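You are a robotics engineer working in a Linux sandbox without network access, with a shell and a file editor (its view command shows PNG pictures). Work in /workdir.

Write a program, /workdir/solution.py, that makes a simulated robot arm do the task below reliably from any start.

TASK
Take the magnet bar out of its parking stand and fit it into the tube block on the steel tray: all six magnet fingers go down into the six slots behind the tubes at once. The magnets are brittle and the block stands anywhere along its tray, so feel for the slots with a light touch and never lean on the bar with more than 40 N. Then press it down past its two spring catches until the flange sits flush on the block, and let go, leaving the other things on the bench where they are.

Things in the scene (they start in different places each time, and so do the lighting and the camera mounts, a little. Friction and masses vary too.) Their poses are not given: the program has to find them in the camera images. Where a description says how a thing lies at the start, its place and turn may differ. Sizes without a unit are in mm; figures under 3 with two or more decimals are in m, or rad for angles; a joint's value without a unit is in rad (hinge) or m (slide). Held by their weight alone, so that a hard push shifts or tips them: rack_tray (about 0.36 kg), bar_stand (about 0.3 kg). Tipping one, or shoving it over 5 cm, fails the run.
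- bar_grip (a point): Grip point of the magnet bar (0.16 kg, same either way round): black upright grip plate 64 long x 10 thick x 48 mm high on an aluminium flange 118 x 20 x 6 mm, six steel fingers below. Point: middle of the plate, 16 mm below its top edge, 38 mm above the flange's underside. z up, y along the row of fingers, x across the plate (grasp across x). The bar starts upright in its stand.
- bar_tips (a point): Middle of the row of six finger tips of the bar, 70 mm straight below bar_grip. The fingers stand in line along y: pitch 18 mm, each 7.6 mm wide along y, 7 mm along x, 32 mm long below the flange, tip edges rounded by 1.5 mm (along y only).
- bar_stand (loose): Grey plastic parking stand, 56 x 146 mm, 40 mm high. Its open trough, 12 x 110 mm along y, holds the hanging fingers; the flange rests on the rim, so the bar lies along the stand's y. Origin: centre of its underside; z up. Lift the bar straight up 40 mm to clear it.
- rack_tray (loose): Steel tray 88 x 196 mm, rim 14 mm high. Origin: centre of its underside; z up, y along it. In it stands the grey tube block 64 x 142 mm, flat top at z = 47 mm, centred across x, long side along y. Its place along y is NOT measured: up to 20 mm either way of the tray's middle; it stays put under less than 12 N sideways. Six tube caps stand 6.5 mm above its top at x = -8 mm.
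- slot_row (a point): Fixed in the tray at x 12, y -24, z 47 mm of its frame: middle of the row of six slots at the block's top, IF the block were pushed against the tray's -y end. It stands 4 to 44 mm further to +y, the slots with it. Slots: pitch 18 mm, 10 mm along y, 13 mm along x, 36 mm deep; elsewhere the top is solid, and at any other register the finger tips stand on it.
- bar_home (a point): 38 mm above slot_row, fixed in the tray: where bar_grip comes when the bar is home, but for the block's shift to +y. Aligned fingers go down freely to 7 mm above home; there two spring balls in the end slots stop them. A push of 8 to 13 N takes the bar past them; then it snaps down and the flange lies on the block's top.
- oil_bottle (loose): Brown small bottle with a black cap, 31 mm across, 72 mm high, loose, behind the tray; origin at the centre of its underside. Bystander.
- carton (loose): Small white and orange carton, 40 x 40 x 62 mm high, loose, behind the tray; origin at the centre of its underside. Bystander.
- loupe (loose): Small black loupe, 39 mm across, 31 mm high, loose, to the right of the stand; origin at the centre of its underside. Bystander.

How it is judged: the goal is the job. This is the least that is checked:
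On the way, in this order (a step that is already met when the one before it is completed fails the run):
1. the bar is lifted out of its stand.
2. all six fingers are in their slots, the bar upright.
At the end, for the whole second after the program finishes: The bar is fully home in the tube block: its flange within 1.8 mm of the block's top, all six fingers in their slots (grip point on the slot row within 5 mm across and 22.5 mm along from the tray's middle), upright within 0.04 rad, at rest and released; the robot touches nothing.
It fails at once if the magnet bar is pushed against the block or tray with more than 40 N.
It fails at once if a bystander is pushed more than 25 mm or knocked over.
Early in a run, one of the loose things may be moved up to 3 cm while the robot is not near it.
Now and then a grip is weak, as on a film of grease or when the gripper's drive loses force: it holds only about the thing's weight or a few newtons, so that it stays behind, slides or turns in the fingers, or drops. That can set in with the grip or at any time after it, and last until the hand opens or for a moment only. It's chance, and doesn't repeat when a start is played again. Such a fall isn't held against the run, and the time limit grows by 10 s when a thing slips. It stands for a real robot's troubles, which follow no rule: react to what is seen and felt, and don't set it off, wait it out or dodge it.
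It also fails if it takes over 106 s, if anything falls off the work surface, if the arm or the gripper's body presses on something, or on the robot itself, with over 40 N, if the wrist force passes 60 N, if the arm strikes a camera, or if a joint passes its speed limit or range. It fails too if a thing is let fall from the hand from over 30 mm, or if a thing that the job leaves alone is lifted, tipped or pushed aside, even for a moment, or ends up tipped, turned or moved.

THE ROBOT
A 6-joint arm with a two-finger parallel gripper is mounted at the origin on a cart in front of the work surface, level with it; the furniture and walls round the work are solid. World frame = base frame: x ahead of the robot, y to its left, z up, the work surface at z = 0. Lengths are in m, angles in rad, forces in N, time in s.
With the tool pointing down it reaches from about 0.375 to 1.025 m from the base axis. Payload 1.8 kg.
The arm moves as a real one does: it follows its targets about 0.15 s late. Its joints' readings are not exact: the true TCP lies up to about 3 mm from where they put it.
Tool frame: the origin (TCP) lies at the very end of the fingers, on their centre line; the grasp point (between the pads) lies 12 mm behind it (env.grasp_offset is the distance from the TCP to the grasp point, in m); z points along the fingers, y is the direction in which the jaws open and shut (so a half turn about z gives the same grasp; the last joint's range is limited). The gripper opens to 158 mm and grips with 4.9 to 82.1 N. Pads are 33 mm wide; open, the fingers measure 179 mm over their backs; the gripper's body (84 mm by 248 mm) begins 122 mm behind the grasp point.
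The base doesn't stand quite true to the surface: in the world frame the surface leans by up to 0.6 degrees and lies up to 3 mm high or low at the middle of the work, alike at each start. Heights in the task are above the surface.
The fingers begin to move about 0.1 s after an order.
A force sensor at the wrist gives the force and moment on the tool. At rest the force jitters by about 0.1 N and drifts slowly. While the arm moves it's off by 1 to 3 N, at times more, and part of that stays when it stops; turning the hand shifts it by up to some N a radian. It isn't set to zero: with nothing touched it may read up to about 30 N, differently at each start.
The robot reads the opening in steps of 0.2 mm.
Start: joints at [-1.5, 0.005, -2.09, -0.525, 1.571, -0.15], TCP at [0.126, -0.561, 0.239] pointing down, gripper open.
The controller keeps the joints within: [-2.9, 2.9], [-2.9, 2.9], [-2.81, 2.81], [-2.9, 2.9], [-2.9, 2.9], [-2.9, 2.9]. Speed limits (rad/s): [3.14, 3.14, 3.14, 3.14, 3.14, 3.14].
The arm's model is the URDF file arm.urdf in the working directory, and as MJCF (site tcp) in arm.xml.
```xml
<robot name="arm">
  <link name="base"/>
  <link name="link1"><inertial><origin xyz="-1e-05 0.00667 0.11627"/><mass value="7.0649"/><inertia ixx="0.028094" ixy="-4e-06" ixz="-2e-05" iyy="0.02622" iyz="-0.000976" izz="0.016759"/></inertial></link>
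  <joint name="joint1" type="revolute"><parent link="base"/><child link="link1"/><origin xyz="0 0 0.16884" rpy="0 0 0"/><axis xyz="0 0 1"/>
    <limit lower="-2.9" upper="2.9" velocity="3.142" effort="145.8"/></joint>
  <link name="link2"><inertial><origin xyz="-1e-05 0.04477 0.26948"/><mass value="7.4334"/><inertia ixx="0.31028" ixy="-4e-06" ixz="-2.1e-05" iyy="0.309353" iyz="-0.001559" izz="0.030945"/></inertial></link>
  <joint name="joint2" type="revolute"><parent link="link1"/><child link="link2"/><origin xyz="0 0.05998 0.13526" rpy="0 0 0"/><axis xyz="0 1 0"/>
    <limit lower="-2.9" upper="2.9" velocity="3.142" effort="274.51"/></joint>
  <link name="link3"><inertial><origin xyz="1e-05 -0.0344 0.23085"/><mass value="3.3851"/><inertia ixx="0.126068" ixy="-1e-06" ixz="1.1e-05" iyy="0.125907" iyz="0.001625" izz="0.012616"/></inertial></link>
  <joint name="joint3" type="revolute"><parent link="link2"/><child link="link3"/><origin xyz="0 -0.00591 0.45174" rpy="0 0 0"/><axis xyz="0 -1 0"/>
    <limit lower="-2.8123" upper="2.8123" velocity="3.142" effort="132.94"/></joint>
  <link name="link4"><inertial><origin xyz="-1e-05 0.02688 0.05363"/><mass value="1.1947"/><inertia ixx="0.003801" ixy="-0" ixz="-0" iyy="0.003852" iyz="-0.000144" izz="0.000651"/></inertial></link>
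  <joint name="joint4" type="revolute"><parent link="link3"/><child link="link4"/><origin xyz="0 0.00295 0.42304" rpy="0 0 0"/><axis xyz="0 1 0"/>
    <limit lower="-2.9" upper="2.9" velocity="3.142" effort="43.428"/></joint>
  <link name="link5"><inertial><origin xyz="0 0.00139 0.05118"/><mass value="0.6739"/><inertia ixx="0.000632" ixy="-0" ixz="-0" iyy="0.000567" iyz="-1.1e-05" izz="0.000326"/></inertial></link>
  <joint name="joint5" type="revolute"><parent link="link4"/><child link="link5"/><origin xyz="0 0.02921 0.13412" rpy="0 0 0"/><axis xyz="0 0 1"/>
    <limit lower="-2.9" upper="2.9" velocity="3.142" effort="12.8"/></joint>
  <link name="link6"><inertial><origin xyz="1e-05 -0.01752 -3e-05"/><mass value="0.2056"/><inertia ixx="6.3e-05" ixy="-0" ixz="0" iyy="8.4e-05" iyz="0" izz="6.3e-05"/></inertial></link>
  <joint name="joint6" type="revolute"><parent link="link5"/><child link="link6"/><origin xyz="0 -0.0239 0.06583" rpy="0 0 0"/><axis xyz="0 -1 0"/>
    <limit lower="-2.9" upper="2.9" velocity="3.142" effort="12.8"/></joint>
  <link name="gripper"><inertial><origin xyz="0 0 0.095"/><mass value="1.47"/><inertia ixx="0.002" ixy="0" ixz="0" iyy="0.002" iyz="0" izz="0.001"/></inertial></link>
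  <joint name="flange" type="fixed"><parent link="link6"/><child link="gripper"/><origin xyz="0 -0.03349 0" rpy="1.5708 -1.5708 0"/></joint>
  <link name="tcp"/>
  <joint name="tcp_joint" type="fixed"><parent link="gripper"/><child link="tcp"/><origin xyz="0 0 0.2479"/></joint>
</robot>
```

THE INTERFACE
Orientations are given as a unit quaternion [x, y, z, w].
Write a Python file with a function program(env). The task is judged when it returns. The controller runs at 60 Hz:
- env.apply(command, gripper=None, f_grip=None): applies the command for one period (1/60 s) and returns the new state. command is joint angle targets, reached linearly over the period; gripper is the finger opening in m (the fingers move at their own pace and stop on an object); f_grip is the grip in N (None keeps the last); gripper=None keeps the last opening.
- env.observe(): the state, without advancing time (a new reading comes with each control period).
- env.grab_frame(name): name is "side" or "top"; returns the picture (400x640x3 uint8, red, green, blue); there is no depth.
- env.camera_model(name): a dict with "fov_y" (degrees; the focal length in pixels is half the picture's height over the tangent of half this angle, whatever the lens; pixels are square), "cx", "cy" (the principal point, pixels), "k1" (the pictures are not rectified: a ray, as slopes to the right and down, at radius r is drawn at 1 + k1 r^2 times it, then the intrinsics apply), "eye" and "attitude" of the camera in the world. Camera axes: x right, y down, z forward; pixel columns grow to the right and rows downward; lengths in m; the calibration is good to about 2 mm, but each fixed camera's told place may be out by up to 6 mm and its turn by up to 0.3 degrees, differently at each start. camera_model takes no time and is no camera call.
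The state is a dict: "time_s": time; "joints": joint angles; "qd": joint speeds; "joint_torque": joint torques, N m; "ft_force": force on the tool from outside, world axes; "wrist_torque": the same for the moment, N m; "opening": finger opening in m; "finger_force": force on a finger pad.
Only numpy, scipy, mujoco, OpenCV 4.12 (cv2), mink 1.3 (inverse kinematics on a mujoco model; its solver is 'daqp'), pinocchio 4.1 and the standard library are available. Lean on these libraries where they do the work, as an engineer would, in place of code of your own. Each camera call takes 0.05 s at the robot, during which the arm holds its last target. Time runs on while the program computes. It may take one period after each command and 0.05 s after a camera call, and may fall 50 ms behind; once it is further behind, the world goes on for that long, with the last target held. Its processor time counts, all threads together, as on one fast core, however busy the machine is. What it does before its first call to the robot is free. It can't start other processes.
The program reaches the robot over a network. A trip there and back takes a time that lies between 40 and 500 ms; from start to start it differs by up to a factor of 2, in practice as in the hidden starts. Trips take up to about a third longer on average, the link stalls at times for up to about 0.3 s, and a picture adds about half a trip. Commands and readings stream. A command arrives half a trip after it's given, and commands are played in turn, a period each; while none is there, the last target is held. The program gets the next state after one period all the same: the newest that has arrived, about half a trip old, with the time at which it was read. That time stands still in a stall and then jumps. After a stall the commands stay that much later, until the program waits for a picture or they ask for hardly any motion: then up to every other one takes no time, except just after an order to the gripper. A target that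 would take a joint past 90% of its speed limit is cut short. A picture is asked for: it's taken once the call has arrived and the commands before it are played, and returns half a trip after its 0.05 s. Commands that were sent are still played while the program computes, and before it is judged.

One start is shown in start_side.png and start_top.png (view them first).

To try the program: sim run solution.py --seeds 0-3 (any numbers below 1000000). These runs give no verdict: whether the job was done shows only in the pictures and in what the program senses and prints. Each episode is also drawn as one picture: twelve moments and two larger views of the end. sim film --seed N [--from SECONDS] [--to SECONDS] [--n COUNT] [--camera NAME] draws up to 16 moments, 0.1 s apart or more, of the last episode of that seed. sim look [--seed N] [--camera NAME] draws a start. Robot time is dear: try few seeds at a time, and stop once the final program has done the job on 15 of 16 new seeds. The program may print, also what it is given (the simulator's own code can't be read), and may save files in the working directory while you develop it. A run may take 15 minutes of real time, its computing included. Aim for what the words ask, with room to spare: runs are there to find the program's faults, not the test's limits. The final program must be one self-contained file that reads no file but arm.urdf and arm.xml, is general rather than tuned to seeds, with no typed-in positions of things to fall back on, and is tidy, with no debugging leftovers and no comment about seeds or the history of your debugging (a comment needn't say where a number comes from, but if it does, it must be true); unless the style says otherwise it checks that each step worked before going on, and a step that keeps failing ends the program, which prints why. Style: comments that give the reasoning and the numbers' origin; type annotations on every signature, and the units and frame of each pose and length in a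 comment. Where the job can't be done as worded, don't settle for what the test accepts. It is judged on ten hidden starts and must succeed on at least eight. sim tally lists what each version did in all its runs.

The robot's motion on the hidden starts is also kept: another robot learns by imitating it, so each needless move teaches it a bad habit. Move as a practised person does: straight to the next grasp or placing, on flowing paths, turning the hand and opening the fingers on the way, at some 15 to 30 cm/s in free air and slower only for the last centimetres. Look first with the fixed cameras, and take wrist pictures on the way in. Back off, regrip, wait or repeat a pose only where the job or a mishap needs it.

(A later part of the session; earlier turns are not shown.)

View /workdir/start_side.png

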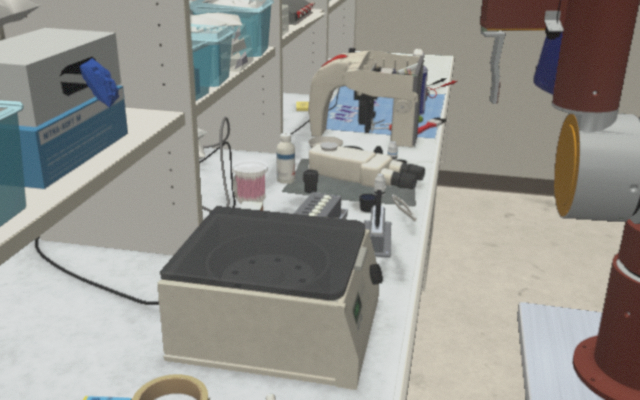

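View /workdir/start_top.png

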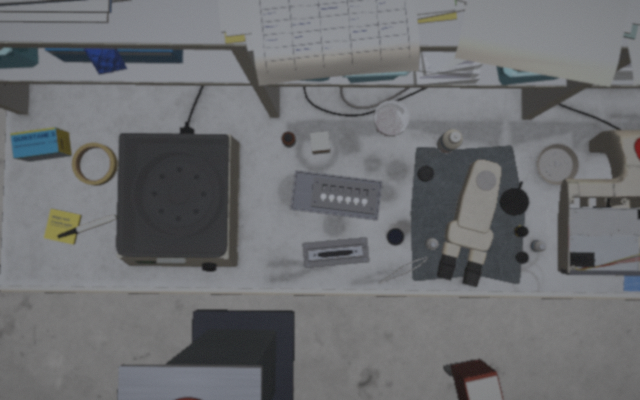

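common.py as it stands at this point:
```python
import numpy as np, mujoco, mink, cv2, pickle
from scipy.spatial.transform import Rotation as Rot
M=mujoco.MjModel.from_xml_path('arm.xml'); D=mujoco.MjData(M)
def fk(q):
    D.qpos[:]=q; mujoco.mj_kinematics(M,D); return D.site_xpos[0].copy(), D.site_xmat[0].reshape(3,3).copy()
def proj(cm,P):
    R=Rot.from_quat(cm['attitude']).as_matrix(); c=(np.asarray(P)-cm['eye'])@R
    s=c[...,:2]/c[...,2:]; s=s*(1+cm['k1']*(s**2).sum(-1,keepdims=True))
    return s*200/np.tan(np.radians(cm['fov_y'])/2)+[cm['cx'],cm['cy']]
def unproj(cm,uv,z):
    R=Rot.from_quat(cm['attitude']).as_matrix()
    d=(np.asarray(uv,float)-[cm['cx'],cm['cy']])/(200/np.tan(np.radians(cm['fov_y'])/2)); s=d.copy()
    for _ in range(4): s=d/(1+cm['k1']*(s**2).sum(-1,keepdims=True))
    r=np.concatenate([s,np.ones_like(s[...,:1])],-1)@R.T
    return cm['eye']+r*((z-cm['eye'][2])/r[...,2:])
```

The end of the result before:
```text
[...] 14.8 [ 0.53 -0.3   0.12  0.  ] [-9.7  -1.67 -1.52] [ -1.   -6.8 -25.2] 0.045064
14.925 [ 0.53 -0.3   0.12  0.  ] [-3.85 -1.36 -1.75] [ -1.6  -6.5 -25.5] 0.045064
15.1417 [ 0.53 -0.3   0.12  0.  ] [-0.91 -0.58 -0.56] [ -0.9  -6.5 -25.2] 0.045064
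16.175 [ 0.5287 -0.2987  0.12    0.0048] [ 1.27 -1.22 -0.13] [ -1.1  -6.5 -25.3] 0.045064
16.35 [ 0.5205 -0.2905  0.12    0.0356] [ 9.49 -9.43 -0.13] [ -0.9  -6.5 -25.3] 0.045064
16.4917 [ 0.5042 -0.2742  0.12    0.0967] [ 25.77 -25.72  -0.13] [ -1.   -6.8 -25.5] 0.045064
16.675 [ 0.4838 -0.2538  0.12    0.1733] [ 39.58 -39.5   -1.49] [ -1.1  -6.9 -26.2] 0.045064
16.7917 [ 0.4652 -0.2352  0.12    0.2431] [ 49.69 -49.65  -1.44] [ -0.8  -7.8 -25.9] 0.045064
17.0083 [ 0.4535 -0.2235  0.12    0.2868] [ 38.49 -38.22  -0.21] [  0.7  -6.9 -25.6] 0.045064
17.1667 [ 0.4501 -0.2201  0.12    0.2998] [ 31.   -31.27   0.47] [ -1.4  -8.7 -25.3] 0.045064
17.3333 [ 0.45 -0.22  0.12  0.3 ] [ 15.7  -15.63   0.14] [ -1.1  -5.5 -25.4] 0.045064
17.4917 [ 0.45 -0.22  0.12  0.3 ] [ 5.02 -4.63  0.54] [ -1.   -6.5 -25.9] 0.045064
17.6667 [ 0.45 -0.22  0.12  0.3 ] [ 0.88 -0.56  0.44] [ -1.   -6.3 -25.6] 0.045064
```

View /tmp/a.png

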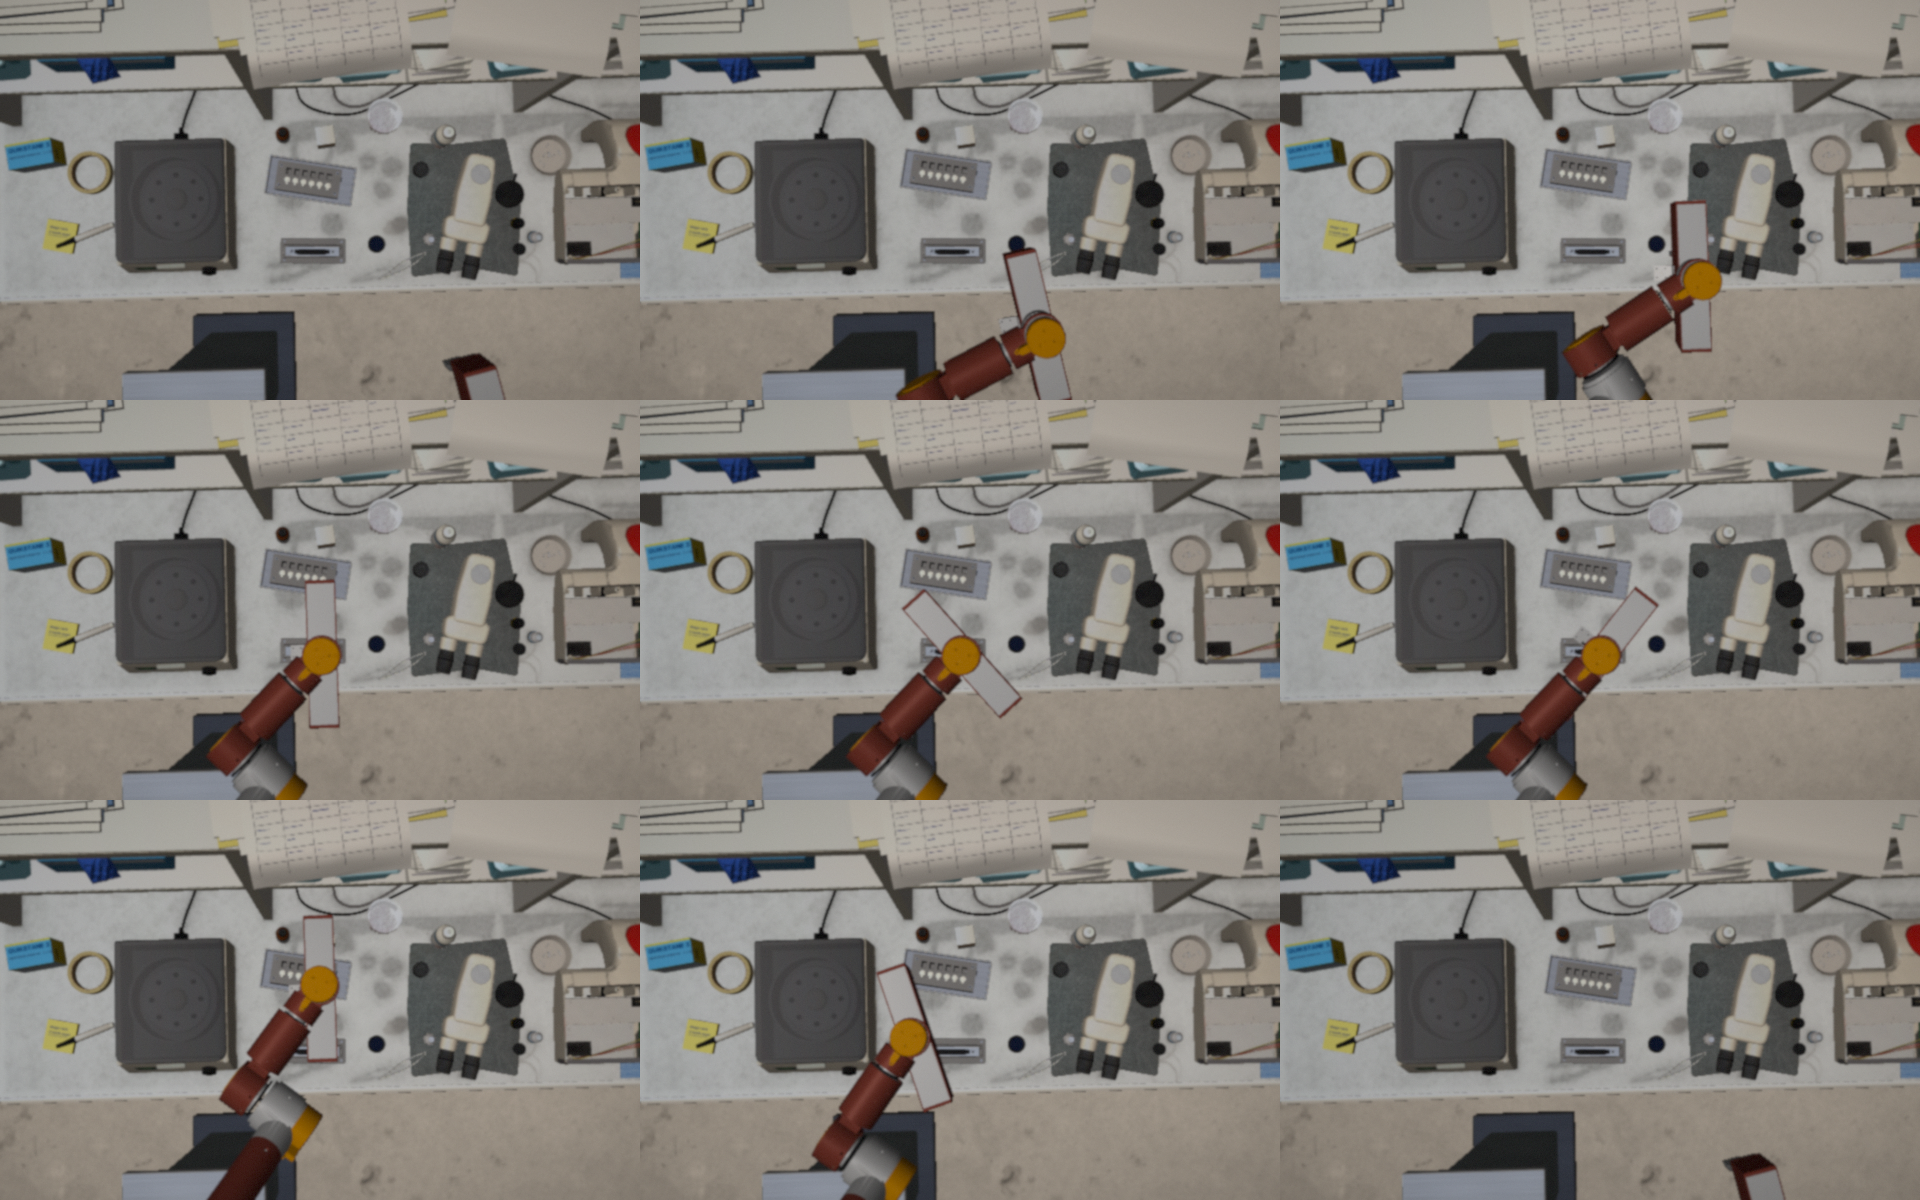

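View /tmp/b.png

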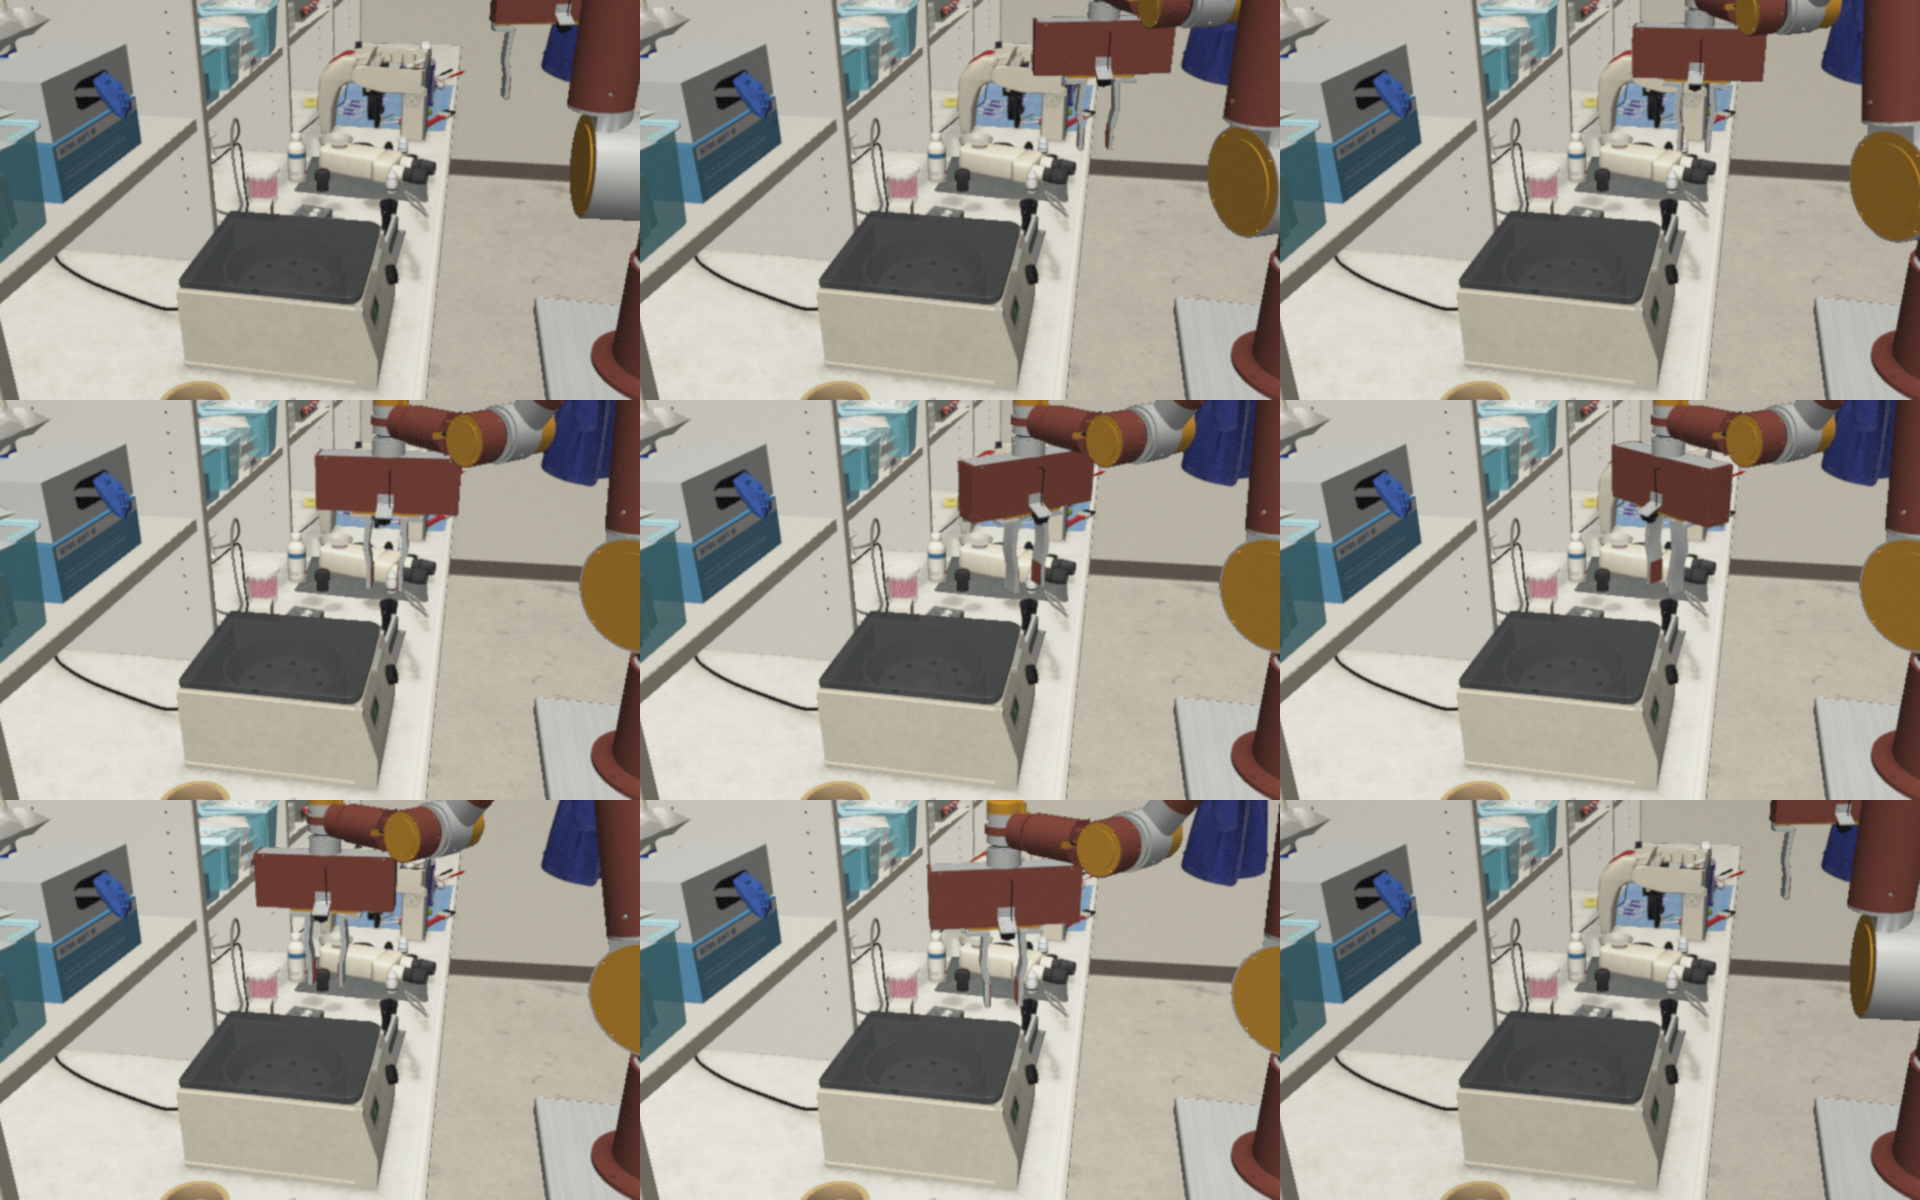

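```bash
cd /workdir; (for s in $(seq 24 79); do p=$(sim look --seed $s --camera top | awk '{print $2}'); mv $p data/look_top_$s.png; done) ; python -c "
from common import *
import glob
cm,shots,L=pickle.load(open(sorted(glob.glob('data/p2_*'))[-1],'rb'))
print(cm['top'])
T=[]
for i in (2,3,5,6,7):
    p,R=fk(shots[i][2]['joints']); u=proj(cm['top'],p+[0,0,0.2]).astype(int)
    T.append(cv2.resize(shots[i][0][u[1]-85:u[1]+85,u[0]-60:u[0]+60,::-1],None,fx=5,fy=5,interpolation=cv2.INTER_CUBIC))
d=np.abs(shots[7][0].astype(int)-shots[0][0]).max(2)[100:270,250:370]
T.append(cv2.resize(np.dstack([np.clip(d*5,0,255).astype('uint8')]*3),None,fx=5,fy=5))
cv2.imwrite('/tmp/a.png',np.vstack([np.hstack(T[:3]),np.hstack(T[3:])]))
"
```

View /tmp/a.png

```text
{'fov_y': 35.58783288947365, 'cx': 328.3309293310718, 'cy': 197.50246243285912, 'k1': 0.01904726295332709, 'eye': array([ 0.46557496, -0.31415902,  1.41680841]), 'attitude': array([-0.69638896,  0.71725275, -0.016438  ,  0.01790816])}
```

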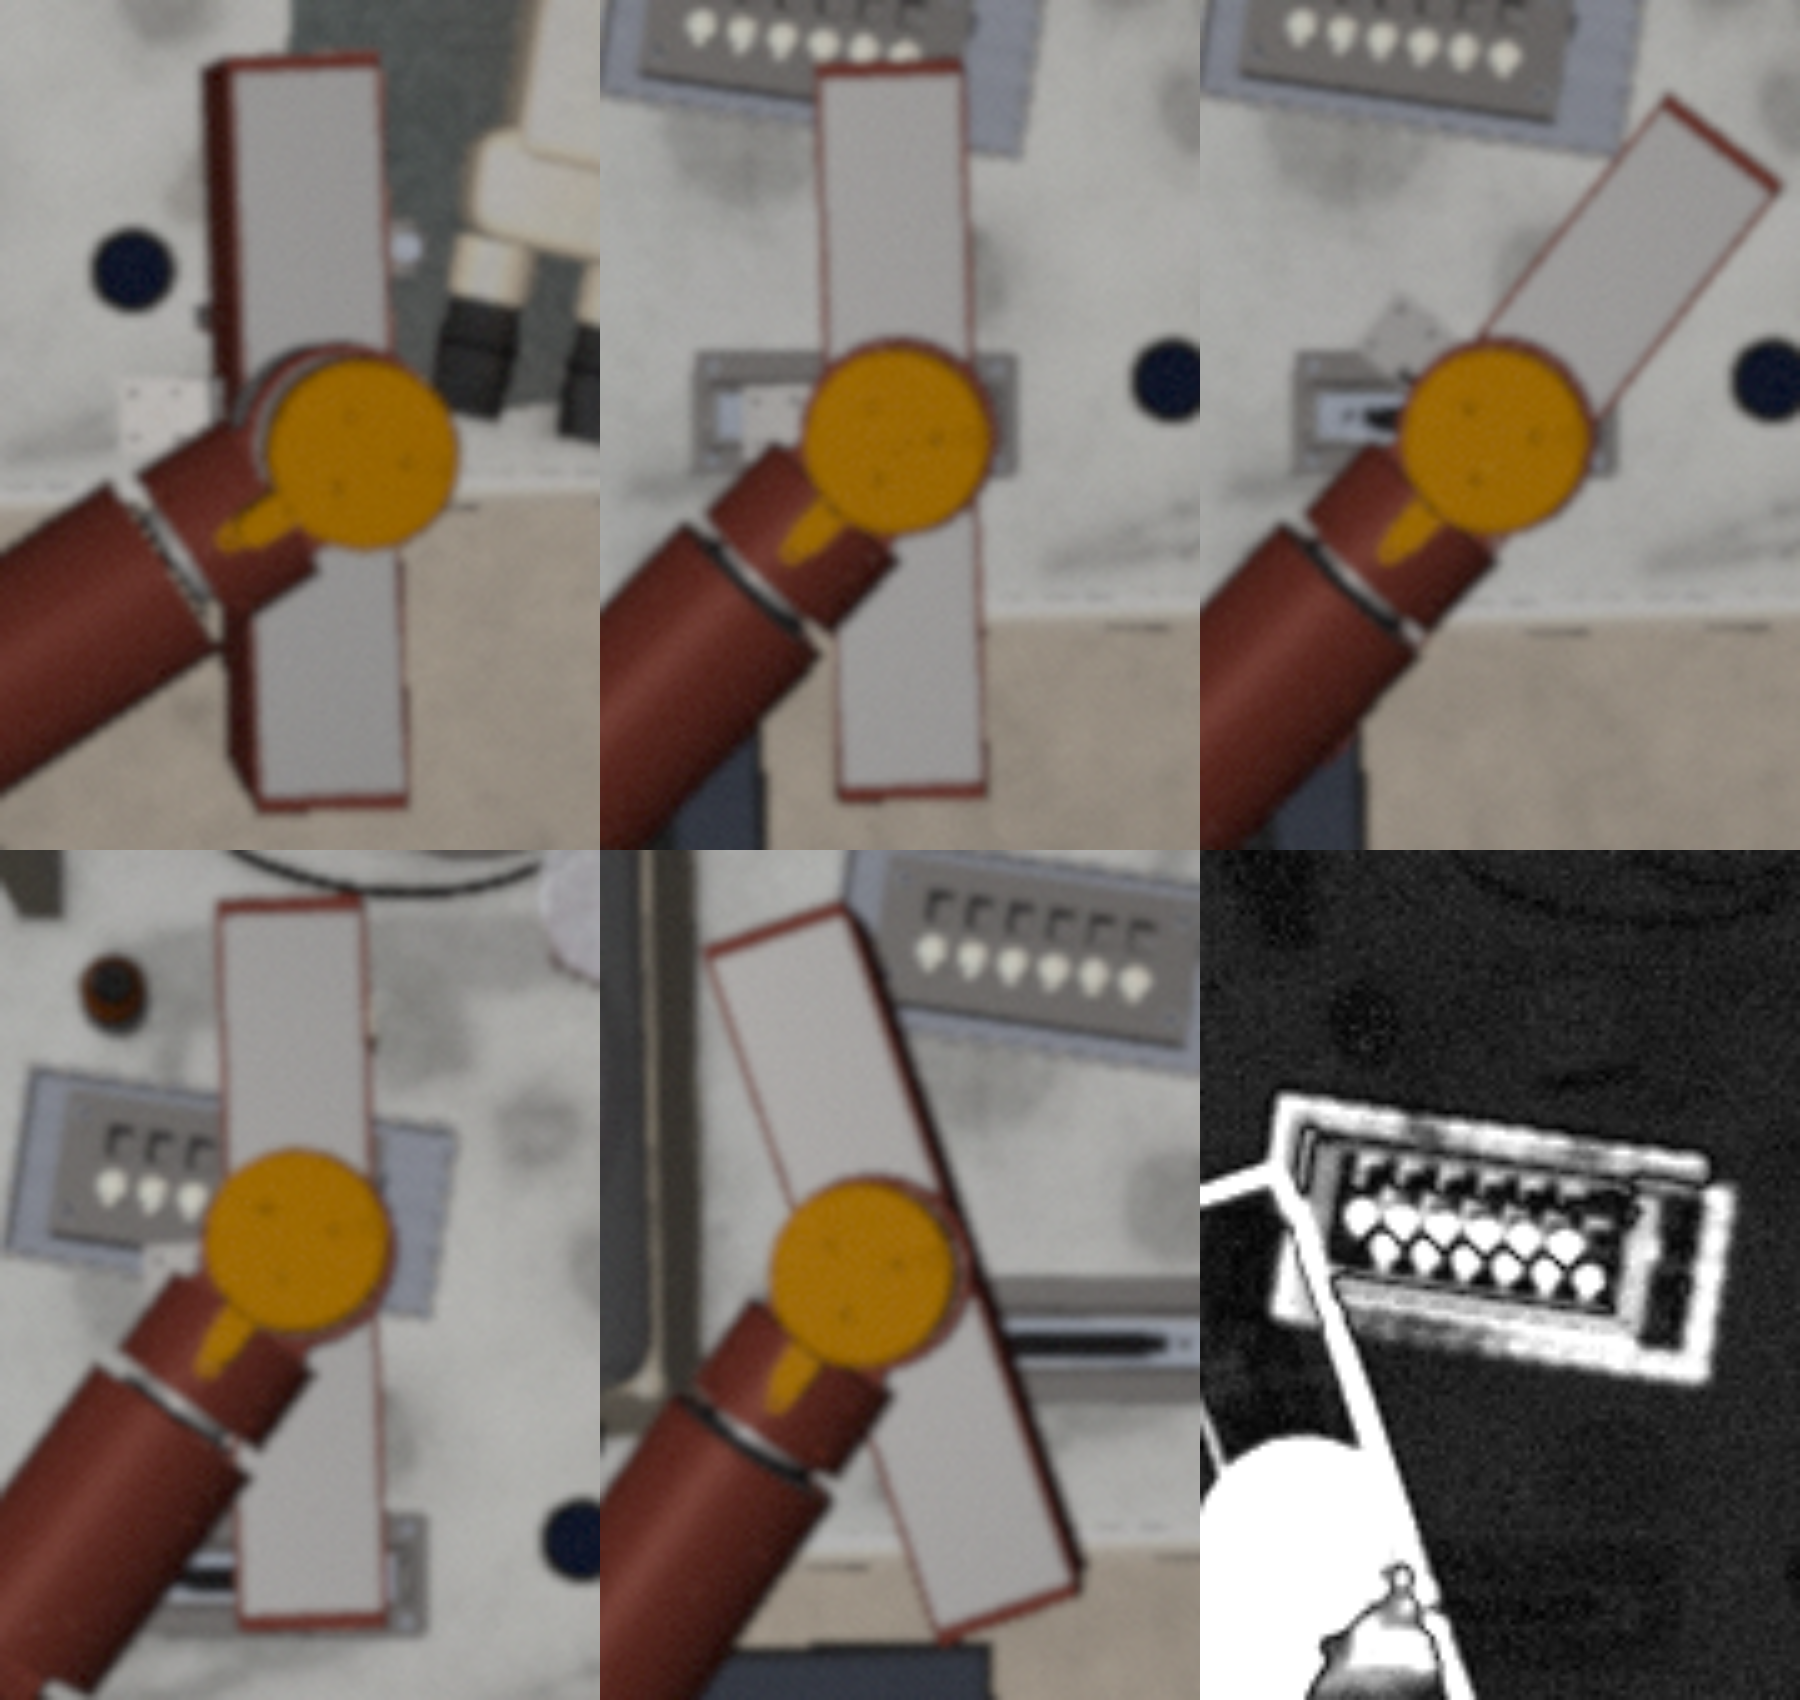

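```bash
cd /workdir; cat > vis.py <<'E'
from __future__ import annotations
from typing import Any, Callable
import cv2, numpy as np
from scipy.optimize import least_squares
from scipy.spatial.transform import Rotation
from scipy.special import ndtr
Array=np.ndarray
cv2.setNumThreads(1)
def turn(a):
    c,s=np.cos(a),np.sin(a); return np.array([[c,-s],[s,c]])
class Camera:
    def __init__(self,m):
        self.eye=np.asarray(m['eye'],float); self.axes=Rotation.from_quat(m['attitude']).as_matrix()
        self.f=200/np.tan(np.radians(m['fov_y'])/2); self.c=np.array([m['cx'],m['cy']]); self.k1=m['k1']
    def project(self,xy,z):
        P=np.concatenate([xy,np.broadcast_to(z,xy.shape[:-1])[...,None]],-1)
        c=(P-self.eye)@self.axes; s=c[...,:2]/c[...,2:]
        return s*(1+self.k1*(s**2).sum(-1,keepdims=True))*self.f+self.c
    def slopes(self,uv):
        d=(uv-self.c)/self.f; s=d
        for _ in range(3): s=d/(1+self.k1*(s**2).sum(-1,keepdims=True))
        r=np.concatenate([s,np.ones_like(s[...,:1])],-1)@self.axes.T
        return r[...,:2]/r[...,2:]
    def sample(self,img,xy,z):
        uv=self.project(xy,z).astype(np.float32)
        return cv2.remap(img,uv,None,cv2.INTER_CUBIC,borderMode=cv2.BORDER_REPLICATE)
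def grid(hx,hy,st):
    nx,ny=round(hx/st),round(hy/st)
    return np.stack(np.meshgrid(np.arange(-nx,nx+1),np.arange(-ny,ny+1),indexing='ij'),-1)*st
def band(v,h,b): return ndtr((h-v)/b)-ndtr((-h-v)/b)
def box(p,hx,hy,b): return band(p[...,0],hx,b)*band(p[...,1],hy,b)
def caps(p,b,r=0.0055,tab=(0.0068,0.002,0.002)):
    y=p[...,1]-np.clip(np.round(p[...,1]/0.018-0.5)+0.5,-2.5,2.5)*0.018
    x=p[...,0]+0.020
    return np.minimum(1,ndtr((r-np.hypot(x,y))/b)+band(x+tab[0],tab[1],b)*band(y,tab[2],b))
def search(cam,gray,z,centre,half,pattern,size,yaws,st=0.002):
    g=grid(*half,st)+centre; plane=cam.sample(gray,g,z); r=np.hypot(*size); t=grid(r,r,st); n=len(t)//2
    best=(-1,None)
    for a in yaws:
        p=t@turn(a); m=((abs(p[...,0])<=size[0])&(abs(p[...,1])<=size[1])).astype(np.float32)
        T=pattern(p).astype(np.float32); T=(T-T[m>0].mean())*m; T/=np.linalg.norm(T)
        num=cv2.matchTemplate(plane,T,cv2.TM_CCORR); s1=cv2.matchTemplate(plane,m,cv2.TM_CCORR); s2=cv2.matchTemplate(plane**2,m,cv2.TM_CCORR)
        sc=num/np.sqrt(np.maximum(s2-s1**2/m.sum(),0)+9*m.sum())
        i,j=np.unravel_index(sc.argmax(),sc.shape)
        if sc[i,j]>best[0]: best=(sc[i,j],np.r_[g[i+n,j+n],a],sc)
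    return best
def pixels(cam,pose,z,inside,r):
    c=cam.project(pose[:2],z); n=int(r*cam.f/(cam.eye[2]-z))+2
    uv=(grid(n,n,1)+np.round(c)).reshape(-1,2); uv=uv[((uv>=0)&(uv<[640,400])).all(1)]
    p=(cam.eye[:2]+cam.slopes(uv)*(z-cam.eye[2])-pose[:2])@turn(pose[2])
    return uv[inside(p)].astype(int)
def fit(cam,img,pose,uv,layers,extra=(),bg=None):
    sl=cam.slopes(uv); I=img[uv[:,1],uv[:,0]].astype(float)
    B=None if bg is None else bg[uv[:,1],uv[:,0]].astype(float)
    def res(v):
        R=turn(v[2]); o=(cam.eye[:2]-v[:2])@R; s=sl@R
        L=layers(lambda z:o+s*(z-cam.eye[2]),v[3],*v[4:])
        if B is None: A=np.stack([np.ones(len(I))]+L,1); Y=I
        else: A=np.stack(L,1); Y=I-B*(1-L[0][:,None])
        return (Y-A@np.linalg.lstsq(A,Y,rcond=None)[0]).ravel()
    v0=np.r_[pose,0.002,extra]
    r=least_squares(res,v0,x_scale=np.r_[1e-3,1e-3,0.02,1e-3,np.full(len(extra),1e-3)],loss='soft_l1',f_scale=4,xtol=1e-5,ftol=1e-5,max_nfev=25)
    return r.x,np.sqrt(np.mean(r.fun**2)),I.std(0).mean()
def barlayers(at,b,top=0.028):
    fl=box(at(0.046),0.010,0.059,b)
    pl=np.max([box(at(z),0.005,h,b) for z,h in ((0.046,0.032),(0.066,0.032),(0.086,0.032),(0.094,top))],0)
    return [fl,pl]
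def barpat(p): return 0.5*box(p,0.010,0.059,0.002)-1.5*box(p,0.0055,0.033,0.002)
E
cat > t1.py <<'E'
from vis import *
import pickle,glob,time
cm,shots,L=pickle.load(open(sorted(glob.glob('data/p2_*'))[-1],'rb'))
m=dict(cm['top']); m['eye']=np.array([0.48,-0.30,1.40]); m['attitude']=[0.7071,-0.7071,0.012,-0.012]
cam=Camera(m); A=[];Bb=[];X=[]
for s in range(80):
    img=cv2.imread(f'data/look_top_{s}.png')[...,::-1].astype(np.float32); gray=img.mean(2); gray-=gray.mean(); t=time.process_time()
    s1,p1,_=search(cam,gray,0.0535,cam.eye[:2],(0.24,0.28),lambda p:caps(p-[0.02,0],0.002),(0.012,0.06),np.radians(np.arange(-30,31,4)))
    p1[:2]+=turn(p1[2])@[0.02,0]
    s2,p2,_=search(cam,gray,0.07,cam.eye[:2],(0.24,0.28),barpat,(0.014,0.062),np.radians(np.arange(-90,90,6)))
    t1=time.process_time()-t
    uv=pixels(cam,p1,0.0535,lambda p:(abs(p[:,0]+0.023)<0.012)&(abs(p[:,1])<0.056),0.08)
    v1,r1,c1=fit(cam,img,p1,uv,lambda at,b,r,t0,t1:[caps(at(0.0535),b,r,(t0,0.002,t1))],(0.0055,0.0068,0.002))
    uv=pixels(cam,p2,0.046,lambda p:(abs(p[:,0])<0.014)&(abs(p[:,1])<0.063),0.08)
    v2,r2,c2=fit(cam,img,p2,uv,barlayers,(0.028,))
    print(s,'%.2f %.2f t %.2f %.2f'%(s1,s2,t1,time.process_time()-t),(v1*1e3).round(1),'%.1f/%.1f'%(r1,c1),(v2*1e3).round(1),'%.1f/%.1f'%(r2,c2))
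    X.append(np.r_[v1,v2])
    A.append(cam.sample(img,grid(0.06,0.09,0.0002)@turn(v1[2]).T+v1[:2],0.047)); Bb.append(cam.sample(img,grid(0.04,0.09,0.0002)@turn(v2[2]).T+v2[:2],0.046))
print(np.median(X,0)*1e3,np.std(X,0)*1e3,np.min(X,0),np.max(X,0))
a=np.vstack([np.mean(A,0)[::-1,::-1],np.mean(Bb,0)[::-1,::-1]]); np.save('/tmp/avg.npy',np.mean(A,0))
cv2.imwrite('/tmp/a.png',np.clip((a[...,::-1]-30)*1.7,0,255))
E
export OMP_NUM_THREADS=1; python t1.py | cut -c1-200
```

View /tmp/a.png

```text
0 0.94 0.85 t 0.18 0.24 [ 585.2 -279.4 -219.6    2.3    6.3    8.2    1.8] 3.1/27.1 [ 465.8 -263.8 -169.4    1.9   -4.2] 14.0/41.3
1 0.94 0.86 t 0.13 0.18 [ 599.1 -293.3  214.8    2.2    6.2    8.4    1.9] 3.0/23.1 [ 409.  -210.7   40.7    1.9   20.1] 11.3/34.4
2 0.94 0.93 t 0.12 0.18 [ 578.6 -256.8 -154.9    2.2    6.1    8.2    1.6] 4.0/26.1 [ 410.  -263.7    0.5    1.6   -2.5] 12.2/33.9
3 0.95 0.91 t 0.12 0.16 [ 596.  -378.3   51.2    2.2    5.8    8.     1.5] 3.0/20.9 [ 454.6 -305.9 -167.1    1.8  -13.1] 10.9/32.2
4 0.95 0.93 t 0.14 0.20 [ 552.4 -295.4 -155.     2.1    6.1    8.2    1.7] 2.7/19.6 [ 358.6 -202.6  408.1    1.7   -3. ] 11.2/32.8
5 0.92 0.92 t 0.12 0.17 [ 576.1 -250.3  -75.4    2.2    5.9    8.2    1.6] 3.0/15.8 [ 447.2 -349.9 -442.3    1.9  -67.7] 8.8/29.0
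6 0.95 0.90 t 0.12 0.16 [ 556.  -235.1  -77.5    2.2    5.9    7.9    2. ] 2.8/17.4 [ 407.8 -305.9  -50.     1.8   20.6] 8.4/23.7
7 0.95 0.90 t 0.12 0.18 [ 596.2 -220.2 -104.8    2.2    6.2    8.3    1.9] 3.3/19.6 [ 422.9 -306.6   -4.1    1.7    9.3] 11.6/31.3
8 0.94 0.92 t 0.14 0.19 [ 552.1 -224.8  151.     2.1    5.9    7.9    1.3] 2.9/15.9 [ 415.5 -298.4 -349.3    1.7    0.6] 13.5/34.3
9 0.94 0.90 t 0.14 0.24 [ 584.3 -296.1  111.1    2.1    5.7    7.8    1.3] 2.2/13.9 [ 392.8 -246.9 -381.7    1.6   17.9] 12.0/30.7
10 0.94 0.92 t 0.13 0.18 [ 578.7 -234.8 -129.4    2.3    5.9    7.7    1.7] 3.4/24.1 [ 431.7 -252.6 -411.2    1.8  -17.1] 10.8/31.5
11 0.94 0.86 t 0.15 0.23 [ 525.7 -332.8 -214.5    2.3    6.4    8.3    1.8] 3.6/27.3 [ 3.657e+02 -3.272e+02  2.717e+02  1.700e+00 -2.000e-01] 14.4/35.9
12 0.94 0.87 t 0.14 0.20 [ 576.9 -254.  -168.3    2.2    6.1    8.2    1.8] 3.3/22.0 [ 404.  -209.1  158.7    1.7   -2.9] 11.0/33.1
13 0.92 0.90 t 0.17 0.22 [ 534.8 -274.8  -88.2    2.2    6.1    8.1    1.7] 2.8/20.3 [ 369.8 -266.4  104.6    1.7   30. ] 11.1/30.9
14 0.96 0.89 t 0.16 0.21 [ 556.1 -268.4  186.1    2.2    6.4    8.1    1.6] 3.3/28.9 [ 445.1 -316.1  201.1    1.8  -41.1] 15.3/33.7
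15 0.92 0.91 t 0.17 0.26 [ 538.5 -285.8 -194.7    2.2    6.     8.3    1.6] 2.5/13.3 [ 389.7 -261.1  326.7    1.6   -1.8] 8.8/24.5
16 0.93 0.92 t 0.16 0.23 [ 576.9 -244.5  -60.6    2.2    6.2    8.2    1.5] 3.8/23.8 [ 3.983e+02 -3.239e+02 -6.910e+02  1.800e+00 -2.000e-01] 9.2/30.6
17 0.96 0.88 t 0.17 0.21 [ 590.1 -294.9  -42.1    2.2    6.1    8.4    1.8] 3.1/18.4 [ 411.4 -334.2  187.2    1.8   27.9] 10.1/26.5
18 0.92 0.88 t 0.13 0.18 [ 570.6 -290.3 -168.6    2.3    6.     7.9    1.4] 3.8/22.9 [ 412.1 -287.1  264.2    1.7  -79. ] 13.2/32.5
19 0.96 0.90 t 0.15 0.21 [ 567.2 -333.9 -169.5    2.2    6.     8.1    1.3] 3.5/22.9 [ 416.3 -225.5 -448.4    1.8  -11.5] 10.2/28.8
20 0.97 0.87 t 0.16 0.23 [ 593.5 -319.3   30.     2.3    6.3    8.     1.9] 3.1/26.6 [ 427.1 -200.8  537.     1.9   27.9] 9.2/31.6
21 0.93 0.90 t 0.18 0.25 [ 551.8 -212.7 -207.2    2.2    5.9    8.2    1.5] 2.8/17.9 [ 376.1 -237.5  481.5    1.7    2.2] 7.2/21.6
22 0.93 0.93 t 0.15 0.19 [ 541.7 -325.7   55.1    2.2    6.     8.1    1.7] 3.1/18.0 [ 410.  -204.4 -302.4    1.7   -1.1] 10.5/30.0
23 0.94 0.89 t 0.12 0.16 [ 581.2 -302.8 -199.1    2.3    6.1    7.9    2. ] 3.8/24.8 [ 428.5 -294.   206.8    1.8   -3.1] 13.2/39.5
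24 0.90 0.93 t 0.12 0.18 [ 575.3 -364.6    1.2    2.1    5.9    8.9    1.6] 2.3/13.4 [ 434.2 -276.4  390.8    1.8    2.8] 11.8/36.9
25 0.94 0.91 t 0.12 0.16 [ 550.4 -231.8  -76.5    2.3    6.1    8.2    1.5] 2.3/18.7 [ 416.6 -211.1 -305.6    1.8    1. ] 8.3/24.0
26 0.95 0.92 t 0.13 0.16 [ 565.8 -209.7   93.8    2.2    5.9    8.     1.7] 2.5/18.2 [ 450.4 -326.6  -77.9    1.7   -9.6] 10.5/27.7
27 0.93 0.92 t 0.12 0.16 [ 594.7 -325.2  -98.3    2.3    5.9    8.2    1.6] 4.2/21.8 [ 459.  -253.2  117.7    1.9    3.4] 9.1/31.2
28 0.96 0.92 t 0.13 0.18 [ 585.5 -283.9 -182.     2.2    6.     8.4    1.3] 2.9/19.5 [ 413.1 -259.1 -394.4    1.7   -3.8] 12.1/32.5
29 0.97 0.91 t 0.12 0.19 [ 524.  -354.  -106.     2.2    6.2    8.2    1.9] 2.8/25.7 [ 365.7 -264.1 -179.     1.7   -4.8] 13.6/37.3
30 0.93 0.91 t 0.13 0.17 [ 580.7 -218.6   23.8    2.3    6.2    8.4    1.7] 3.5/26.8 [ 435.1 -336.3  -13.4    2.   -15. ] 9.0/28.3
31 0.93 0.94 t 0.14 0.18 [ 577.6 -312.9  -15.3    2.2    5.8    8.4    1.6] 2.4/15.2 [ 413.  -215.2  651.3    2.   -10.2] 6.8/25.9
32 0.91 0.89 t 0.14 0.21 [ 508.6 -278.8  -73.6    2.2    6.     8.2    1.3] 2.3/15.3 [ 354.4 -277.1   59.     1.7   -4.8] 13.6/34.8
33 0.95 0.91 t 0.14 0.23 [ 522.7 -254.5  -99.7    2.2    6.4    8.3    1.5] 3.5/28.9 [ 365.6 -221.6 -214.4    1.7   -0.8] 12.0/34.5
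34 0.97 0.91 t 0.12 0.16 [ 605.9 -280.1   98.1    2.2    6.1    8.2    1.5] 2.4/19.8 [ 440.  -223.8 -116.5    1.8   28.5] 10.1/29.8
35 0.94 0.91 t 0.11 0.16 [ 550.6 -242.2  193.3    2.2    5.9    8.     1.7] 2.5/18.3 [ 382.2 -199.6  -92.3    1.6   -6.5] 9.8/26.6
36 0.93 0.91 t 0.12 0.18 [ 570.7 -273.6  -34.7    2.2    6.1    8.2    1.5] 2.4/19.0 [ 411.9 -230.   254.4    1.8   -2.9] 9.2/26.5
37 0.94 0.92 t 0.12 0.16 [ 531.7 -344.3   70.5    2.2    6.1    8.2    1.5] 2.8/21.6 [ 396.5 -324.8 -109.4    1.7   -4.5] 12.0/32.3
38 0.93 0.92 t 0.12 0.16 [ 537.9 -304.    52.8    2.2    6.     8.     1.6] 2.6/17.0 [ 393.3 -239.8    9.1    1.6  -63.2] 9.6/23.6
39 0.92 0.89 t 0.11 0.16 [ 565.8 -270.5  -70.     2.2    6.     8.1    1.6] 2.7/19.8 [ 4.149e+02 -3.021e+02  1.500e+02  1.700e+00  1.000e-01] 12.7/34.8
40 0.91 0.91 t 0.11 0.15 [ 532.2 -333.  -216.7    2.1    6.1    8.1    1.6] 2.5/14.9 [ 381.3 -280.1 -140.1    1.6   -0.6] 10.6/25.5
41 0.94 0.83 t 0.11 0.16 [ 566.9 -285.8  136.3    2.3    6.1    8.3    1.8] 3.7/25.3 [ 408.4 -226.8  381.1    1.7   -7.5] 11.5/32.5
42 0.94 0.88 t 0.11 0.17 [ 498.2 -254.5   59.3    2.2    6.1    8.1    1.5] 2.1/16.5 [ 350.4 -254.  -383.     1.7   -4.7] 10.6/25.1
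43 0.95 0.93 t 0.12 0.16 [ 572.1 -308.6  175.4    2.1    5.7    7.8    1.6] 2.9/15.7 [ 420.3 -336.9 -131.6    1.8   -4.9] 11.1/33.3
44 0.94 0.90 t 0.13 0.19 [ 578.3 -311.5  217.8    2.2    6.1    8.1    1.6] 2.6/20.5 [ 374.3 -275.4  465.6    1.9   -4.3] 9.8/30.4
45 0.96 0.87 t 0.14 0.19 [ 587.5 -269.4  148.2    2.2    6.2    8.5    1.8] 2.5/20.4 [ 4.097e+02 -2.384e+02  3.347e+02  1.800e+00 -4.000e-01] 12.6/35.0
46 0.94 0.88 t 0.11 0.15 [ 560.1 -257.    67.8    2.2    6.1    8.2    1.8] 2.7/20.2 [ 412.7 -238.7  -61.6    1.7   -5.3] 13.1/34.4
47 0.94 0.92 t 0.11 0.16 [ 594.  -305.1 -145.4    2.2    5.9    8.2    1.4] 2.6/17.3 [ 381.2 -320.3  339.3    1.7   -0.7] 13.5/34.4
48 0.95 0.91 t 0.12 0.17 [ 576.9 -230.3  107.1    2.3    6.     8.2    1.6] 3.6/24.6 [ 410.6 -344.   -90.8    1.7   -7.4] 11.8/33.9
49 0.94 0.87 t 0.12 0.15 [ 588.7 -232.1   26.2    2.2    6.     8.3    1.6] 3.1/23.5 [ 450.5 -303.6  -56.6    1.8    0.9] 11.3/29.9
50 0.95 0.88 t 0.12 0.17 [ 547.9 -346.8  192.     2.2    6.1    8.2    1.8] 3.2/22.0 [ 4.298e+02 -2.460e+02 -5.870e+01  1.800e+00 -2.000e-01] 12.4/37.1
51 0.90 0.86 t 0.16 0.22 [ 577.8 -331.4 -139.4    2.1    5.9    8.5    1.3] 2.3/12.2 [ 392.5 -236.1  239.6    1.8   -2.3] 10.4/32.0
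52 0.93 0.89 t 0.16 0.24 [ 557.2 -333.3 -208.1    2.3    6.3    8.     1.6] 3.4/29.9 [ 3.921e+02 -2.182e+02 -1.157e+02  1.700e+00 -1.000e-01] 13.8/38.7
53 0.95 0.84 t 0.16 0.24 [ 542.7 -366.8  174.1    2.2    6.2    8.2    1.9] 3.2/24.8 [ 411.1 -252.8  -60.9    1.7   -2. ] 14.8/39.9
54 0.95 0.90 t 0.14 0.21 [ 555.9 -368.8   30.5    2.2    6.     8.1    1.6] 3.5/19.2 [ 375.2 -286.8  126.6    1.7   -5.8] 9.2/24.6
55 0.95 0.91 t 0.13 0.21 [ 588.4 -302.5 -103.     2.2    5.9    8.4    1.7] 2.4/16.8 [ 448.3 -267.3   37.1    1.8    1.2] 10.3/30.0
56 0.93 0.88 t 0.13 0.19 [ 569.  -328.4  125.7    2.2    6.3    8.4    1.8] 3.8/26.6 [ 386.5 -218.3  183.6    1.8    8.8] 10.3/31.8
57 0.91 0.94 t 0.12 0.15 [ 535.1 -258.3  -71.9    2.2    6.1    8.2    1.7] 2.3/18.1 [ 387.6 -265.4   92.6    1.7  -44.3] 13.0/30.8
58 0.93 0.88 t 0.12 0.17 [ 591.7 -255.8 -140.7    2.2    6.2    8.     1.6] 2.8/22.8 [ 435.4 -218.  -108.5    1.8   10.5] 7.9/24.0
59 0.92 0.93 t 0.12 0.16 [ 541.  -337.5  -36.5    2.1    6.     8.1    1.6] 2.7/17.2 [ 439.7 -193.5 -346.4    1.7   -3.4] 10.0/28.7
60 0.93 0.90 t 0.12 0.17 [ 579.6 -291.   207.     2.2    6.     8.2    1.8] 2.4/18.3 [ 420.1 -319.9 -573.5    1.9   13.6] 10.1/30.0
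61 0.91 0.91 t 0.13 0.19 [ 603.4 -296.7  111.5    2.1    5.9    8.3    1.3] 2.7/12.6 [ 437.9 -295.5 -615.3    1.8    3.4] 9.7/30.2
62 0.96 0.92 t 0.14 0.22 [ 561.3 -335.5  -91.     2.2    6.1    8.3    1.5] 2.3/19.9 [ 387.1 -318.8  -28.7    1.7   -1.8] 14.7/36.7
63 0.93 0.88 t 0.14 0.23 [ 543.  -323.8   -0.7    2.3    5.9    8.2    1.6] 3.1/18.6 [ 3.605e+02 -2.318e+02  6.890e+01  1.800e+00  3.000e-01] 8.8/24.9
64 0.95 0.91 t 0.13 0.18 [ 546.  -347.2  -83.5    2.1    5.9    8.2    1.7] 2.2/17.3 [ 382.9 -228.6  128.8    1.7   -5.1] 10.6/29.4
65 0.97 0.88 t 0.12 0.17 [ 550.  -292.4 -109.4    2.3    6.1    8.3    1.9] 2.8/24.2 [ 402.4 -298.8   68.1    1.8    3.5] 14.9/41.9
66 0.93 0.93 t 0.12 0.17 [ 543.1 -353.    61.9    2.2    5.9    8.3    1.4] 3.4/18.6 [ 394.7 -254.7  437.3    1.8   -5. ] 11.2/34.4
67 0.96 0.92 t 0.14 0.19 [ 533.7 -292.2  -99.3    2.2    6.     8.1    1.8] 4.3/23.7 [ 405.7 -347.6  -14.3    1.7   24.8] 12.1/33.5
68 0.97 0.85 t 0.13 0.17 [ 580.3 -227.1   32.     2.3    6.1    8.2    1.8] 3.4/24.8 [ 416.4 -267.2  393.4    1.8   -5.2] 8.9/27.8
69 0.95 0.90 t 0.13 0.18 [ 551.7 -260.9  118.6    2.1    6.1    8.1    1.4] 2.9/20.7 [ 404.7 -185.3  164.4    1.7   -3. ] 7.7/25.7
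70 0.96 0.88 t 0.13 0.17 [ 572.9 -214.4  185.     2.3    6.2    8.     1.9] 2.4/25.1 [ 448.4 -291.5  508.6    1.8   -4.8] 10.7/30.1
71 0.95 0.92 t 0.14 0.18 [ 596.4 -374.6   52.     2.1    5.9    8.2    1.6] 2.6/17.2 [ 3.895e+02 -2.288e+02  9.550e+01  1.800e+00  3.000e-01] 9.4/27.9
72 0.96 0.85 t 0.12 0.17 [ 594.8 -305.3 -175.7    2.2    6.1    8.3    1.6] 2.5/17.9 [ 474.  -251.5  -55.7    1.9    1.8] 8.4/23.7
73 0.95 0.94 t 0.12 0.18 [ 509.3 -224.3  206.2    2.2    6.1    8.3    1.7] 3.0/23.8 [ 397.3 -290.7  220.6    1.7   -3.7] 11.2/29.9
74 0.93 0.92 t 0.12 0.17 [ 606.5 -283.9   79.1    2.2    6.2    8.3    1.7] 2.9/18.5 [ 410.5 -315.9  706.4    1.8 -112.1] 12.8/30.1
75 0.93 0.93 t 0.16 0.27 [ 531.  -211.    75.8    2.2    6.     8.2    1.5] 3.5/20.7 [ 363.4 -268.7 -303.9    1.8    1.2] 12.4/31.4
76 0.96 0.82 t 0.17 0.25 [ 555.  -290.4   92.3    2.2    6.3    8.4    2. ] 3.0/27.6 [ 411.5 -219.5 -131.8    2.1   34.7] 14.0/41.8
77 0.94 0.93 t 0.17 0.22 [ 564.  -345.3  -69.3    2.3    6.1    7.9    1.5] 4.1/24.5 [ 418.8 -286.7 -524.9    1.9   12.6] 10.5/33.7
78 0.92 0.90 t 0.16 0.20 [ 533.1 -289.3  136.7    2.1    6.1    8.3    1.8] 1.9/13.7 [ 391.8 -286.1  -14.2    1.7   28.1] 13.8/34.4
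79 0.95 0.88 t 0.16 0.24 [ 515.4 -343.9 -226.3    2.3    6.2    8.2    1.8] 3.1/20.8 [ 395.2 -228.6 -525.5    1.6    1.4] 10.2/24.7
[ 566.37477028 -290.70417702  -25.02328436    2.2209092     6.07609486
    8.18328542    1.6350233   409.97980225 -263.94633395   -8.7570909
    1.7520618    -1.80873559] [2.51714808e+01 4.45076164e+01 1.30632175e+02 5.00097187e-02
 1.49940366e-01 1.71875177e-01 1.79739629e-01 2.73613561e+01
 4.26586991e+01 3.00938935e+02 1.00954450e-01 2.21914619e+01] [ 0.49822864 -0.37825455 -0.22631979  0.00208348  0.00565912  0.00771054
  0.00125404  0.35041313 -0.3498987  -0.69095567  0.00155255 -0.11207247] [ 0.60647097 -0.20967598  0.21776888  0.00231079  0.00641998  0.00889574
  0.00196533  0.47400272 -0.18531217  0.70641389  0.00212379  0.03465104]
[ WARN:0@26.286] global loadsave.cpp:1063 imwrite_ Unsupported depth image for selected encoder is fallbacked to CV_8U.
```

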